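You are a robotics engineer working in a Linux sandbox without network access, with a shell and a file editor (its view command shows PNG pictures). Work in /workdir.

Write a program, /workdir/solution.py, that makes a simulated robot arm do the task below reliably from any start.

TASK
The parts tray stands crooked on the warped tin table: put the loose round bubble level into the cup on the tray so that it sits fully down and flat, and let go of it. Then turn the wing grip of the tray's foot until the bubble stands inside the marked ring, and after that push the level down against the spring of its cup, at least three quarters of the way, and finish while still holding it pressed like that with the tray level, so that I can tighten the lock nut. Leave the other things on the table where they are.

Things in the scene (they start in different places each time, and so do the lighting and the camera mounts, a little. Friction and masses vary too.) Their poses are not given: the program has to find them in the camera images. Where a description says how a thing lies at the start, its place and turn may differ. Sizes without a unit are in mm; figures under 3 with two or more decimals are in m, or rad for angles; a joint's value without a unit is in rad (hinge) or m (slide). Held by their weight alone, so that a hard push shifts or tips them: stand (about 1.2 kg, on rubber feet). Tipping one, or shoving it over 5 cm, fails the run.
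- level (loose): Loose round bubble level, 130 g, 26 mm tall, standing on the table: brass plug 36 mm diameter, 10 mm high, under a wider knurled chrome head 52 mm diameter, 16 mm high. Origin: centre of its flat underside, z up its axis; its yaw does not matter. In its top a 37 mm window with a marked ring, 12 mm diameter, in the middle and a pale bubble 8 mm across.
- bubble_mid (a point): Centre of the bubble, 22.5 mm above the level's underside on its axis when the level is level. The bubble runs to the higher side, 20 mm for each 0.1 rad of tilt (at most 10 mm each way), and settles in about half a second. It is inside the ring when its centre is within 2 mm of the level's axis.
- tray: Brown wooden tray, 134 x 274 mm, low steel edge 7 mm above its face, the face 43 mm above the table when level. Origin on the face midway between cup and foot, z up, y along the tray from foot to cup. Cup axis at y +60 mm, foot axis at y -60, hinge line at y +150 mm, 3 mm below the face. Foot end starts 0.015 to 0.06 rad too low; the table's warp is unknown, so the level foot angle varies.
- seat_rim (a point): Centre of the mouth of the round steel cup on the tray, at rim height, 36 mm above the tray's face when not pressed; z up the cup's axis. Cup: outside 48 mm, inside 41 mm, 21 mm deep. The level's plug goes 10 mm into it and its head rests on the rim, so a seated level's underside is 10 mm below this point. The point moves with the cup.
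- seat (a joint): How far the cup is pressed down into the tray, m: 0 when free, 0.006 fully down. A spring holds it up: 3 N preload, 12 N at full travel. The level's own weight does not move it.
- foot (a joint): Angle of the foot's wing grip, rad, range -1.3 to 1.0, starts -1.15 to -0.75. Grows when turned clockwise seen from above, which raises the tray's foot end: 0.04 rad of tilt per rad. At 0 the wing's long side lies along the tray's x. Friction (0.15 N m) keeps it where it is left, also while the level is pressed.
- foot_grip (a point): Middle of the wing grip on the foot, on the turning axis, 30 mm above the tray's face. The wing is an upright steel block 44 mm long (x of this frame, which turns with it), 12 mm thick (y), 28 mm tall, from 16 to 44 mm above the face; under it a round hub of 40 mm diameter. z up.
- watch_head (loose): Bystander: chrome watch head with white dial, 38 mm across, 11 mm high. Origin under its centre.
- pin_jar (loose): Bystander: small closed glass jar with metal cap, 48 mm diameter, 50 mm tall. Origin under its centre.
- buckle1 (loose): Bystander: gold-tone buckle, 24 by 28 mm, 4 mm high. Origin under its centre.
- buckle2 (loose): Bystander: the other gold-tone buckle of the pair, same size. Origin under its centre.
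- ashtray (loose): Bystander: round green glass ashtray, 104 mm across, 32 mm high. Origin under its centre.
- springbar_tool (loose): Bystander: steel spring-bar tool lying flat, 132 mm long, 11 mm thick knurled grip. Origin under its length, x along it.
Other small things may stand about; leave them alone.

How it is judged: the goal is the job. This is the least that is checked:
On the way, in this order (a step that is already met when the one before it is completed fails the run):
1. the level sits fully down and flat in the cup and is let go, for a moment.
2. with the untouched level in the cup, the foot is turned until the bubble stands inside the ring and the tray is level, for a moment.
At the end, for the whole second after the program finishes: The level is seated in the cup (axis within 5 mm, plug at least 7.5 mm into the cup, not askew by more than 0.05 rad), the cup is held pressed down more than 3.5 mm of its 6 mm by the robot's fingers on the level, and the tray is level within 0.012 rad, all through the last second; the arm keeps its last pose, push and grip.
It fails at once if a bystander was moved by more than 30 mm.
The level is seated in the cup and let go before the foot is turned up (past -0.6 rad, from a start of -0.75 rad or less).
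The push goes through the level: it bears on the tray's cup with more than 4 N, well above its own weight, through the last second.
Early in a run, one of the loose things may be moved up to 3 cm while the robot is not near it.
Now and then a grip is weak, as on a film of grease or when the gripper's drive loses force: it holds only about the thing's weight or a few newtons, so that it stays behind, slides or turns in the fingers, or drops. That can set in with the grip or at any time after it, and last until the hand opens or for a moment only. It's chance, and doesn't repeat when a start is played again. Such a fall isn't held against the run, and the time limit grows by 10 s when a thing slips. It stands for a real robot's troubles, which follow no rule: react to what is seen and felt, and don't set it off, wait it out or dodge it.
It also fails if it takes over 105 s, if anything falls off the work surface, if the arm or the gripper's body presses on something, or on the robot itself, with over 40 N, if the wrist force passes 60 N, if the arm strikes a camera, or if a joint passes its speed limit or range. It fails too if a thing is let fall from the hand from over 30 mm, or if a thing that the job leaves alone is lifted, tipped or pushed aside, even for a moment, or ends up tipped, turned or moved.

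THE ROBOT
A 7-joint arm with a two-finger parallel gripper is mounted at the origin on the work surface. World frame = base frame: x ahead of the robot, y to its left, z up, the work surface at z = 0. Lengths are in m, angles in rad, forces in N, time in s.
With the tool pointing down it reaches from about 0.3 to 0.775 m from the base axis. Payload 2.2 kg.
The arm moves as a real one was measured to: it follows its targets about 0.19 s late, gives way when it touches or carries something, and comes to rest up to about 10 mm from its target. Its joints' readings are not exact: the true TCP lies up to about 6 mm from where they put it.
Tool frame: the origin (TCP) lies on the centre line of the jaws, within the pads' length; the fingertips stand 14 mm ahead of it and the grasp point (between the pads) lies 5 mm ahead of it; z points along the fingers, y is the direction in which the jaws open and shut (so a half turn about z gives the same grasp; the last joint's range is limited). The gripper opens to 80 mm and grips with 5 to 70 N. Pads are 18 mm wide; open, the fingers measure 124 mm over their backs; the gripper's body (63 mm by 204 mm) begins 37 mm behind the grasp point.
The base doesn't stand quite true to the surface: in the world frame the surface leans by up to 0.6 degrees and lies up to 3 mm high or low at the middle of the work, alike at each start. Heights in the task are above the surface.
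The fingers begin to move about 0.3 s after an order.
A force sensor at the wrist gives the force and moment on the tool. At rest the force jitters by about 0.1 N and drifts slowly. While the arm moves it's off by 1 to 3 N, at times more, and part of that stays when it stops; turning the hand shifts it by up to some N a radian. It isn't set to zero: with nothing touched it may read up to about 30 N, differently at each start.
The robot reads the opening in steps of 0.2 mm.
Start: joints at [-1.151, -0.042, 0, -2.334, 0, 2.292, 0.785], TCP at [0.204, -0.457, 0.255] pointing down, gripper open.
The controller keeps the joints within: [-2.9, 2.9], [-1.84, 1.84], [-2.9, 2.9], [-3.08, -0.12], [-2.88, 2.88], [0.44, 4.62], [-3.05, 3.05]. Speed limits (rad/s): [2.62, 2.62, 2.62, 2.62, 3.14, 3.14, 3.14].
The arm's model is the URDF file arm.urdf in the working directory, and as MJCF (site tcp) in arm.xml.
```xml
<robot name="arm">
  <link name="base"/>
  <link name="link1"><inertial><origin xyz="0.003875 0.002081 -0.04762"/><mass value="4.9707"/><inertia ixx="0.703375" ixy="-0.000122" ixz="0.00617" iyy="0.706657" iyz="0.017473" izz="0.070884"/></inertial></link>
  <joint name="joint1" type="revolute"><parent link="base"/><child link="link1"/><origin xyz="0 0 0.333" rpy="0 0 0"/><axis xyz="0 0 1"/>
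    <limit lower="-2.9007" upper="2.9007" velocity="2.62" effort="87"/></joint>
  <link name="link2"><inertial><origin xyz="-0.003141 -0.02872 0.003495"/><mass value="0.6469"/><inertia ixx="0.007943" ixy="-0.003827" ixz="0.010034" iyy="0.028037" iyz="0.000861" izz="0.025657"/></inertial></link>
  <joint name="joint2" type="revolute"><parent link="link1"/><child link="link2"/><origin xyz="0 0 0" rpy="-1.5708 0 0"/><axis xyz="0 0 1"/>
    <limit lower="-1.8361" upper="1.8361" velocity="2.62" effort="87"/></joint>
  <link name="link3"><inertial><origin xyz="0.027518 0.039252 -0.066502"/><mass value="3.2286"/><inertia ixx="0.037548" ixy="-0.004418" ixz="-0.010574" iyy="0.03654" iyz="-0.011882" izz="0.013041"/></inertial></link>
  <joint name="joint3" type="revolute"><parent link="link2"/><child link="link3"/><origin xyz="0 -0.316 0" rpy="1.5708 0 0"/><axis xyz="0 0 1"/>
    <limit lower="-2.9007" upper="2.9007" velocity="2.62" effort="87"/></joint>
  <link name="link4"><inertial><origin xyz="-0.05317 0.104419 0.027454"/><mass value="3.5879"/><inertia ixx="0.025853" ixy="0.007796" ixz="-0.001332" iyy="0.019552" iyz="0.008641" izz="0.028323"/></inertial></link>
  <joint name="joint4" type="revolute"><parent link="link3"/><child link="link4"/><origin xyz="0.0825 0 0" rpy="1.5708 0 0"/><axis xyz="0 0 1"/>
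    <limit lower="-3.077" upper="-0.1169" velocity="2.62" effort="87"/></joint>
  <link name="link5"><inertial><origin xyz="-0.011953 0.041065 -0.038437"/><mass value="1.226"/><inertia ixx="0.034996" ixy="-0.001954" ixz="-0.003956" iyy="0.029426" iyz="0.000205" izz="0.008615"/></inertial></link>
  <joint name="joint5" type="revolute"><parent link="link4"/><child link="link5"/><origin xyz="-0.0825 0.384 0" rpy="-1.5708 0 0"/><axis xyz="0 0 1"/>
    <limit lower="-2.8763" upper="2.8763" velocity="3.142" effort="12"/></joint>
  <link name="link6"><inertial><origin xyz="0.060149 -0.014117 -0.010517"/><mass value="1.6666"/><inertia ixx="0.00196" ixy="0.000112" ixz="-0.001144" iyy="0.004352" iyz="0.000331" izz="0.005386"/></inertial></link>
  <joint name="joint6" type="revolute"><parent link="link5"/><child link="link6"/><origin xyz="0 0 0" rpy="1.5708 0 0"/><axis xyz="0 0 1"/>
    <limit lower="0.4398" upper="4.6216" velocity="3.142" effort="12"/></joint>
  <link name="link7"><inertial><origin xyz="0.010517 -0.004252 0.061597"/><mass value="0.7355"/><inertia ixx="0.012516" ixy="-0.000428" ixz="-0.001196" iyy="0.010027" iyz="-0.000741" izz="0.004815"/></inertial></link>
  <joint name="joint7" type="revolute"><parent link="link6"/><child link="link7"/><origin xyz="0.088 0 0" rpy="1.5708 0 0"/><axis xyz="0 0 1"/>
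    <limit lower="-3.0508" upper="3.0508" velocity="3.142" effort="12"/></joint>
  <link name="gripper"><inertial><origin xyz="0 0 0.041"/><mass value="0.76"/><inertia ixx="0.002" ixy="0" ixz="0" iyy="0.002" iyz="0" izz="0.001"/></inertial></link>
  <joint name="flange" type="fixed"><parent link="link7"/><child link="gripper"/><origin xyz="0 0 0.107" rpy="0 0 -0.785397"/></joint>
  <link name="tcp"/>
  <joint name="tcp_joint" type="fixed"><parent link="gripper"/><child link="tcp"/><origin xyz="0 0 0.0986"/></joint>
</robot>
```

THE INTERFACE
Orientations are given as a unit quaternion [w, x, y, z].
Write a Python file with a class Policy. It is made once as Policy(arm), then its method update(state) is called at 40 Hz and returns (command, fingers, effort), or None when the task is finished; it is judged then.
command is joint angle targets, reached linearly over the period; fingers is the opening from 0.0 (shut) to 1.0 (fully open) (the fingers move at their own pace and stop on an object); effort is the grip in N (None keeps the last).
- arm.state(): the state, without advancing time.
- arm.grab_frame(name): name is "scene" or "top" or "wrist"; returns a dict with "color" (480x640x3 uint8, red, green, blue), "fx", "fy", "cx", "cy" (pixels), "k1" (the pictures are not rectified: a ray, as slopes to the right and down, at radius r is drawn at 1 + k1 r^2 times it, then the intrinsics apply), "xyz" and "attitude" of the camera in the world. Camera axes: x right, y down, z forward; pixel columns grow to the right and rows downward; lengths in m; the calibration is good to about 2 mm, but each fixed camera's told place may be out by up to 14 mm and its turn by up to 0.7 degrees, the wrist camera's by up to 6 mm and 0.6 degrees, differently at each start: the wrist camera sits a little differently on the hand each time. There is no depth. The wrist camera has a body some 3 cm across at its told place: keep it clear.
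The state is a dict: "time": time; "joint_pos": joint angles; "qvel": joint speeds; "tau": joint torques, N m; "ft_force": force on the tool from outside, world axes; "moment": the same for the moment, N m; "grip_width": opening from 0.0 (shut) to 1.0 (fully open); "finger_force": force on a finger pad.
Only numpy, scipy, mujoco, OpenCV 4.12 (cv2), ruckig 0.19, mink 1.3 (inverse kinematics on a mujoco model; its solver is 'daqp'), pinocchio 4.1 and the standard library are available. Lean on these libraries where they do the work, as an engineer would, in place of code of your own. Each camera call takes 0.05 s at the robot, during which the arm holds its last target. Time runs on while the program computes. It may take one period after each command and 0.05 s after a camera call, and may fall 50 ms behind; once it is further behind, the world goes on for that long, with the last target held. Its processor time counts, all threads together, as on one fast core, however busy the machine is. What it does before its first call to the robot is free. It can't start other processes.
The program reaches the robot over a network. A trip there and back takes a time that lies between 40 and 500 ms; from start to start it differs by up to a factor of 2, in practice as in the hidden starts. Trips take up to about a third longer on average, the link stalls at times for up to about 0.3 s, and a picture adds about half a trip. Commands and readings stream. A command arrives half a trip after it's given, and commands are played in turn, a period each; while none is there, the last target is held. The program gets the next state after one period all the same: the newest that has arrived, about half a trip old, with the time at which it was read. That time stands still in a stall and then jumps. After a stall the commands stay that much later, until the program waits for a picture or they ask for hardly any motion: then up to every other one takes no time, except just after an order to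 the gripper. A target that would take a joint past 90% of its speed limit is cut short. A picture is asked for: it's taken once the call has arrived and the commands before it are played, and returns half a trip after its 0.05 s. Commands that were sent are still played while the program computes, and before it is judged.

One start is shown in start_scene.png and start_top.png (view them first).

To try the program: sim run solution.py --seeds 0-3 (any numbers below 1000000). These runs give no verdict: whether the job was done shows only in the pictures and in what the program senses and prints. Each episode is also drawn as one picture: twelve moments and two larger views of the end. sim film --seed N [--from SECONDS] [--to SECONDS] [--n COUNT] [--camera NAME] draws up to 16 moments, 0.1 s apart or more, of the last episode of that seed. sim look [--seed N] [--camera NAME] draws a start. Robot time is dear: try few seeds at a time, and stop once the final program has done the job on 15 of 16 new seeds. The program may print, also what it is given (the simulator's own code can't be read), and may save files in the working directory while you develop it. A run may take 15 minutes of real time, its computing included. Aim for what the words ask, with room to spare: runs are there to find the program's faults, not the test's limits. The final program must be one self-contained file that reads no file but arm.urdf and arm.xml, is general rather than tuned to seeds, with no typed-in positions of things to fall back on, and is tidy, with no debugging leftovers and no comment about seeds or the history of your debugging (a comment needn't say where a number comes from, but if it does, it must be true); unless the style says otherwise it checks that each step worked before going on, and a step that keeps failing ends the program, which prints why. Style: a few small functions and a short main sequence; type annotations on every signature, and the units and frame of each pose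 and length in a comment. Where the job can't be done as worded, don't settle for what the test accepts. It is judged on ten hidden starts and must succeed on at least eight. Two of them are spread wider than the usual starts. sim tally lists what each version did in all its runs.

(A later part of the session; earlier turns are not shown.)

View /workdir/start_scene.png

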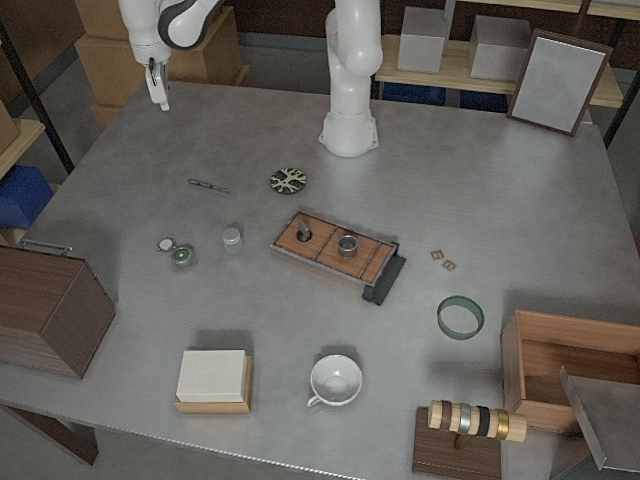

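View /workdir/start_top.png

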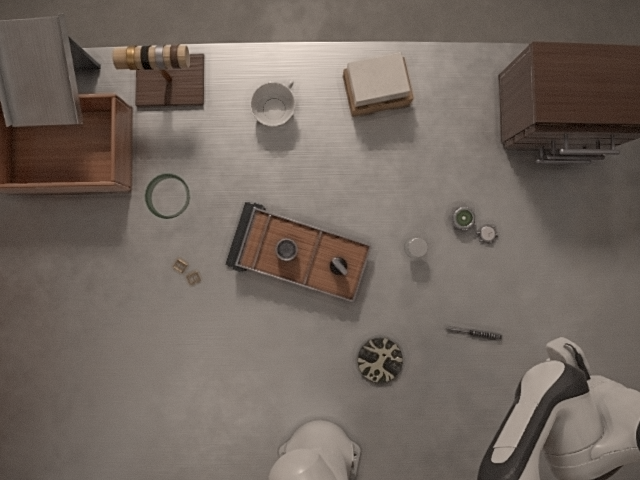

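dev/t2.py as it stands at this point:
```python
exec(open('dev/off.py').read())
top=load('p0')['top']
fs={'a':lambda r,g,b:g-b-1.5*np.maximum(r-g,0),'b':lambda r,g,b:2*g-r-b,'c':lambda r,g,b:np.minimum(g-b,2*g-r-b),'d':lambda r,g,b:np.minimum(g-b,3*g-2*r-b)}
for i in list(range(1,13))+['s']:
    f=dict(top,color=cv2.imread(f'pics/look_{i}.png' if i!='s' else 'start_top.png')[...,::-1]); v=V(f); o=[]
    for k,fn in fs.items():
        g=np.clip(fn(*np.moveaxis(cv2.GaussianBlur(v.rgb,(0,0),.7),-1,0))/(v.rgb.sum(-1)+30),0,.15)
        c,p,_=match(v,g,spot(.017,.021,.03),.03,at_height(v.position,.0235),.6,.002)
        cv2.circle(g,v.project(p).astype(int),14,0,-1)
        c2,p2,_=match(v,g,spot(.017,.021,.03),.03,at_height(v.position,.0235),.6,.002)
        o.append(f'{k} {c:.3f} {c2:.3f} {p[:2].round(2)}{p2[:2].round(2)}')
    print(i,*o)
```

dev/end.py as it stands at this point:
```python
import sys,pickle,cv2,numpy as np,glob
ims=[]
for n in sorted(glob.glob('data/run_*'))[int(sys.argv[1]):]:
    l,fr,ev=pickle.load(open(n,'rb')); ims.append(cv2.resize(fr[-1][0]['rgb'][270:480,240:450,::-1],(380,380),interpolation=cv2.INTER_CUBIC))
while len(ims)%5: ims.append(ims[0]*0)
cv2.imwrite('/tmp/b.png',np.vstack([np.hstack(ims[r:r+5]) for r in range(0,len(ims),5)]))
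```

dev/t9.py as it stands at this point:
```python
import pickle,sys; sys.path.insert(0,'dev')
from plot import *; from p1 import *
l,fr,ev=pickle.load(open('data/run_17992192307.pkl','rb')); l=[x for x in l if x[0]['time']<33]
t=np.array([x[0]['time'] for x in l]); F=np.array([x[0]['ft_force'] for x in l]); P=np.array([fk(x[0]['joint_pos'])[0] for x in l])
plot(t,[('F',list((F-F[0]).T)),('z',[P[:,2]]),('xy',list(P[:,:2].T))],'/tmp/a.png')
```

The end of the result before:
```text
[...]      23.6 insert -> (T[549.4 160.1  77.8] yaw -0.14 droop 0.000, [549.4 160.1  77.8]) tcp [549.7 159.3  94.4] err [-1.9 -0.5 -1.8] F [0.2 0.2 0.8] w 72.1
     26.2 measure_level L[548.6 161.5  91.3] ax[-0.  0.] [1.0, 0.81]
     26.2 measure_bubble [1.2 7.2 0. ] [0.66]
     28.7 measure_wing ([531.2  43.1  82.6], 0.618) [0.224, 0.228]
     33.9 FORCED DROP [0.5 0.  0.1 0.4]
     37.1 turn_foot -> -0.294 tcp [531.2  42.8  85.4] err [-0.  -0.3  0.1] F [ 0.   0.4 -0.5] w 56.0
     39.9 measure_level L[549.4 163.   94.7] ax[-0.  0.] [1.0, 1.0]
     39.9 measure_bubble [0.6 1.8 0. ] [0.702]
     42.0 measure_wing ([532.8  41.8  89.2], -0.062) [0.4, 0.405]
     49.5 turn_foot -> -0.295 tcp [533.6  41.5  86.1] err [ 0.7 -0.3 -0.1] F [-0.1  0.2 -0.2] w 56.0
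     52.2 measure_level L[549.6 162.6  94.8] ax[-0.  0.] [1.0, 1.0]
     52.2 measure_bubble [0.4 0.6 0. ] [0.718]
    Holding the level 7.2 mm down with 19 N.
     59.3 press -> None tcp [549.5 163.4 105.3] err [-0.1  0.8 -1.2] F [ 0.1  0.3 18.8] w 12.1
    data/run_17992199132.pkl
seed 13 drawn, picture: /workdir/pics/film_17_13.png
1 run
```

```bash
cd /workdir; mkdir -p tops; for s in $(seq 100 159); do f=$(sim look --seed $s --camera top | awk '{print $2}'); mv $f tops/$s.png; done; cat > dev/t10.py <<'E'
exec(open('dev/off.py').read())
import glob
top=load('p0')['top']; rows=[]
for n in sorted(glob.glob('tops/*.png')):
    v=V(dict(top,color=cv2.imread(n)[...,::-1]))
    tr=find_tray(v, v.position, 0.45, 0.005, np.arange(-np.pi, np.pi, 0.07))
    g=np.clip(greenness(cv2.GaussianBlur(v.rgb,(0,0),.7)),0,.15); o=[]
    for k in (0,1):
        G=g.copy() if k==0 else cv2.medianBlur(g,5)
        if k: G=cv2.morphologyEx(cv2.morphologyEx(g,cv2.MORPH_CLOSE,np.ones((5,5))),cv2.MORPH_OPEN,cv2.getStructuringElement(cv2.MORPH_ELLIPSE,(11,11)))
        c,p,_=match(v,G,spot(.017,.021,.03),.03,at_height(v.position,.0235),.6,.002)
        cv2.circle(G,v.project(p).astype(int),14,0,-1)
        c2,p2,_=match(v,G,spot(.017,.021,.03),.03,at_height(v.position,.0235),.6,.002)
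        o.append(f'{c:.3f} {c2:.3f} {p[:2].round(2)}{p2[:2].round(2)}')
    rows.append(f'{o[0]} | {o[1]} {n} {tr.rim[:2].round(2)} {tr.yaw:.2f}')
print('\n'.join(sorted(rows)))
ims=[]
for n in sorted(glob.glob('data/run_*')):
    l,fr,ev=pickle.load(open(n,'rb'))
    for i in range(2,len(fr)):
        e=[u for k,u in ev if k==i]
        if len(e)==2 and all(len(u)==9 and np.ptp(u,axis=0).max()>40 for u in e):
            im=fr[i][0]['rgb'][...,::-1].copy(); c=e[1][4].astype(int)
            for p in e[1]: cv2.circle(im,p.round().astype(int),1,(0,0,255),-1)
            ims.append(cv2.getRectSubPix(im,(240,240),(float(c[0]),float(c[1]))))
while len(ims)%8: ims.append(ims[0]*0)
cv2.imwrite('/tmp/a.png',np.vstack([np.hstack(ims[r:r+8]) for r in range(0,len(ims),8)]))
E
python dev/t10.py
```

View /tmp/a.png

```text
0.028 0.022 [ 0.48 -0.28][0.58 0.4 ] | 0.026 0.004 [ 0.48 -0.28][0.57 0.4 ] tops/116.png [0.44 0.25] 0.36
0.045 0.024 [ 0.61 -0.22][0.59 0.4 ] | 0.043 0.006 [ 0.61 -0.22][ 0.84 -0.37] tops/127.png [0.61 0.07] 0.29
0.049 0.021 [ 0.57 -0.3 ][0.55 0.4 ] | 0.048 0.005 [ 0.57 -0.3 ][0.55 0.4 ] tops/122.png [0.56 0.16] -0.20
0.050 0.019 [ 0.61 -0.29][0.6 0.4] | 0.044 0.007 [ 0.61 -0.29][0.6  0.41] tops/125.png [0.69 0.01] -0.20
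0.054 0.016 [ 0.62 -0.14][0.56 0.42] | 0.052 0.001 [ 0.62 -0.14][ 0.2  -0.13] tops/100.png [0.66 0.16] -0.34
0.054 0.022 [ 0.55 -0.13][0.55 0.43] | 0.053 0.005 [ 0.55 -0.13][0.56 0.43] tops/138.png [0.61 0.19] 0.29
0.056 0.014 [ 0.63 -0.13][0.58 0.4 ] | 0.054 0.004 [ 0.63 -0.13][ 0.91 -0.37] tops/135.png [0.45 0.14] 0.36
0.057 0.015 [ 0.5  -0.19][0.62 0.36] | 0.055 0.005 [ 0.5  -0.19][0.85 0.4 ] tops/151.png [0.47 0.03] 0.08
0.057 0.019 [ 0.63 -0.34][0.55 0.38] | 0.054 0.006 [ 0.63 -0.34][ 0.91 -0.04] tops/158.png [0.58 0.12] 0.08
0.058 0.015 [ 0.44 -0.26][0.58 0.46] | 0.056 0.004 [ 0.44 -0.26][ 0.87 -0.35] tops/153.png [0.55 0.2 ] 0.22
0.061 0.019 [ 0.59 -0.37][0.55 0.43] | 0.060 0.009 [ 0.59 -0.37][0.94 0.21] tops/143.png [0.62 0.2 ] 0.08
0.061 0.023 [ 0.4  -0.24][0.57 0.43] | 0.060 0.007 [ 0.4  -0.24][ 0.91 -0.21] tops/144.png [0.61 0.08] -0.27
0.061 0.026 [ 0.59 -0.29][0.57 0.42] | 0.062 0.006 [ 0.59 -0.29][0.57 0.42] tops/142.png [0.64 0.17] -0.20
0.062 0.015 [ 0.52 -0.41][0.58 0.4 ] | 0.059 0.004 [ 0.52 -0.41][ 0.19 -0.15] tops/147.png [0.5  0.11] 0.01
0.062 0.017 [ 0.61 -0.22][0.62 0.38] | 0.061 0.007 [ 0.61 -0.22][ 0.2  -0.16] tops/106.png [0.6  0.12] 0.01
0.063 0.010 [ 0.51 -0.28][ 0.19 -0.16] | 0.062 0.005 [ 0.51 -0.28][ 0.19 -0.16] tops/113.png [0.56 0.09] 0.08
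0.063 0.018 [ 0.54 -0.43][0.53 0.39] | 0.061 0.005 [ 0.55 -0.43][0.55 0.39] tops/130.png [0.65 0.02] -0.13
0.064 0.022 [ 0.5  -0.15][0.49 0.43] | 0.064 0.005 [ 0.5  -0.15][0.51 0.43] tops/133.png [0.63 0.19] -0.20
0.064 0.022 [ 0.57 -0.4 ][0.63 0.43] | 0.061 0.002 [ 0.57 -0.4 ][ 0.2  -0.12] tops/109.png [0.64 0.12] -0.20
0.065 0.017 [ 0.52 -0.33][0.58 0.4 ] | 0.063 0.004 [ 0.52 -0.33][0.88 0.09] tops/102.png [0.5  0.11] -0.13
0.065 0.023 [ 0.7  -0.17][0.47 0.51] | 0.065 0.006 [ 0.7  -0.17][0.48 0.51] tops/110.png [0.57 0.2 ] 0.01
0.066 0.017 [ 0.6  -0.31][0.5 0.4] | 0.066 0.005 [ 0.6  -0.31][ 0.19 -0.17] tops/129.png [0.61 0.1 ] 0.29
0.066 0.017 [ 0.69 -0.21][0.55 0.43] | 0.063 0.006 [ 0.69 -0.21][ 0.2  -0.16] tops/124.png [0.64 0.06] 0.15
0.066 0.018 [ 0.5  -0.28][0.61 0.38] | 0.068 0.006 [ 0.5  -0.28][ 0.18 -0.15] tops/105.png [0.56 0.07] 0.01
0.066 0.022 [ 0.58 -0.34][0.49 0.5 ] | 0.064 0.003 [ 0.58 -0.34][ 0.18 -0.12] tops/155.png [0.57 0.22] 0.08
0.066 0.026 [ 0.48 -0.42][0.51 0.51] | 0.065 0.011 [ 0.48 -0.42][0.49 0.52] tops/145.png [0.61 0.21] -0.20
0.067 0.011 [ 0.63 -0.22][0.56 0.4 ] | 0.066 0.005 [ 0.63 -0.22][ 0.2  -0.13] tops/120.png [0.7  0.18] 0.08
0.067 0.012 [ 0.36 -0.38][ 0.19 -0.15] | 0.065 0.005 [ 0.36 -0.38][ 0.19 -0.15] tops/149.png [ 0.63 -0.01] 0.15
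0.067 0.018 [ 0.5  -0.48][0.59 0.4 ] | 0.065 0.006 [ 0.5  -0.48][0.59 0.4 ] tops/108.png [0.6  0.14] -0.13
0.068 0.014 [ 0.45 -0.39][0.59 0.39] | 0.067 0.002 [ 0.45 -0.39][ 0.2  -0.12] tops/104.png [0.63 0.11] -0.27
0.068 0.014 [ 0.59 -0.33][0.64 0.38] | 0.066 0.001 [ 0.59 -0.33][ 0.21 -0.14] tops/126.png [0.47 0.21] 0.36
0.068 0.015 [ 0.64 -0.28][0.49 0.45] | 0.067 0.004 [ 0.64 -0.28][ 0.18 -0.15] tops/148.png [0.56 0.2 ] 0.15
0.069 0.019 [ 0.5  -0.14][0.61 0.37] | 0.068 0.006 [ 0.5  -0.14][ 0.93 -0.26] tops/137.png [ 0.62 -0.02] 0.08
0.069 0.020 [ 0.43 -0.19][0.57 0.44] | 0.068 0.005 [ 0.43 -0.19][ 0.21 -0.12] tops/107.png [0.57 0.07] 0.15
0.069 0.026 [ 0.6  -0.27][0.46 0.53] | 0.068 0.005 [ 0.6  -0.27][ 0.18 -0.13] tops/121.png [0.53 0.18] 0.08
0.069 0.029 [ 0.52 -0.4 ][0.61 0.42] | 0.068 0.002 [ 0.52 -0.4 ][ 0.2  -0.13] tops/123.png [0.55 0.05] -0.27
0.070 0.015 [ 0.41 -0.44][0.6  0.36] | 0.068 0.003 [ 0.41 -0.44][ 0.19 -0.16] tops/156.png [ 0.64 -0.05] -0.27
0.070 0.021 [ 0.55 -0.13][0.55 0.43] | 0.068 0.007 [ 0.55 -0.13][0.56 0.44] tops/128.png [0.67 0.18] -0.06
0.071 0.013 [ 0.5  -0.18][0.61 0.37] | 0.072 0.002 [ 0.5  -0.18][ 0.2  -0.13] tops/150.png [0.66 0.07] -0.13
0.071 0.022 [ 0.52 -0.15][0.55 0.44] | 0.073 0.008 [ 0.52 -0.15][0.56 0.06] tops/157.png [0.56 0.06] -0.27
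0.071 0.026 [ 0.57 -0.29][0.6  0.44] | 0.069 0.006 [ 0.57 -0.29][ 0.93 -0.23] tops/140.png [0.58 0.16] -0.20
0.072 0.014 [ 0.47 -0.29][ 0.2  -0.13] | 0.072 0.007 [ 0.47 -0.29][ 0.2  -0.13] tops/134.png [0.5  0.08] 0.22
0.072 0.017 [ 0.51 -0.16][0.61 0.35] | 0.071 0.004 [ 0.51 -0.16][ 0.22 -0.16] tops/118.png [0.57 0.04] -0.20
0.073 0.013 [ 0.4  -0.26][0.49 0.39] | 0.071 0.006 [ 0.4  -0.26][ 0.2  -0.12] tops/139.png [0.64 0.22] -0.34
0.074 0.015 [ 0.42 -0.39][0.53 0.44] | 0.073 0.005 [ 0.42 -0.39][ 0.18 -0.12] tops/154.png [0.66 0.14] -0.27
0.075 0.021 [ 0.45 -0.12][0.57 0.36] | 0.076 0.001 [ 0.45 -0.12][ 0.18 -0.15] tops/159.png [0.62 0.11] -0.13
0.076 0.016 [ 0.53 -0.3 ][ 0.19 -0.16] | 0.075 0.009 [ 0.53 -0.3 ][ 0.19 -0.16] tops/119.png [0.57 0.19] -0.27
0.076 0.019 [ 0.45 -0.11][0.53 0.43] | 0.076 0.004 [ 0.45 -0.11][ 0.2  -0.12] tops/111.png [0.56 0.11] 0.08
0.076 0.022 [ 0.57 -0.31][0.59 0.38] | 0.076 0.004 [ 0.57 -0.31][ 0.18 -0.14] tops/117.png [0.58 0.12] -0.13
0.076 0.024 [ 0.6 -0.1][0.44 0.49] | 0.076 0.008 [ 0.6 -0.1][0.46 0.49] tops/112.png [0.61 0.19] -0.34
0.077 0.018 [ 0.53 -0.33][0.49 0.41] | 0.076 0.004 [ 0.53 -0.33][ 0.19 -0.16] tops/141.png [0.59 0.17] -0.27
0.077 0.022 [ 0.5  -0.25][0.53 0.44] | 0.077 0.003 [ 0.5  -0.25][ 0.91 -0.07] tops/132.png [0.63 0.2 ] 0.29
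0.077 0.022 [ 0.53 -0.26][0.54 0.4 ] | 0.074 0.005 [ 0.53 -0.26][0.54 0.4 ] tops/152.png [0.47 0.07] 0.08
0.077 0.025 [ 0.53 -0.26][0.62 0.4 ] | 0.078 0.005 [ 0.53 -0.26][0.94 0.14] tops/101.png [ 0.54 -0.01] 0.08
0.079 0.016 [ 0.51 -0.31][0.64 0.36] | 0.078 0.007 [ 0.51 -0.31][ 0.21 -0.15] tops/115.png [0.66 0.11] 0.22
0.079 0.022 [ 0.44 -0.27][0.56 0.39] | 0.079 0.005 [ 0.44 -0.27][0.96 0.2 ] tops/136.png [0.51 0.06] -0.06
0.080 0.019 [ 0.57 -0.32][0.61 0.37] | 0.078 0.003 [ 0.57 -0.32][ 0.22 -0.15] tops/131.png [0.65 0.  ] -0.27
0.080 0.020 [ 0.45 -0.17][0.55 0.4 ] | 0.082 0.008 [ 0.45 -0.17][ 0.2  -0.15] tops/114.png [0.58 0.04] 0.08
0.080 0.022 [ 0.6  -0.28][0.64 0.35] | 0.082 0.006 [ 0.6  -0.28][ 0.21 -0.13] tops/103.png [0.5  0.22] 0.22
0.081 0.014 [ 0.37 -0.37][0.58 0.44] | 0.081 0.006 [ 0.37 -0.37][ 0.19 -0.12] tops/146.png [0.56 0.17] -0.13
```

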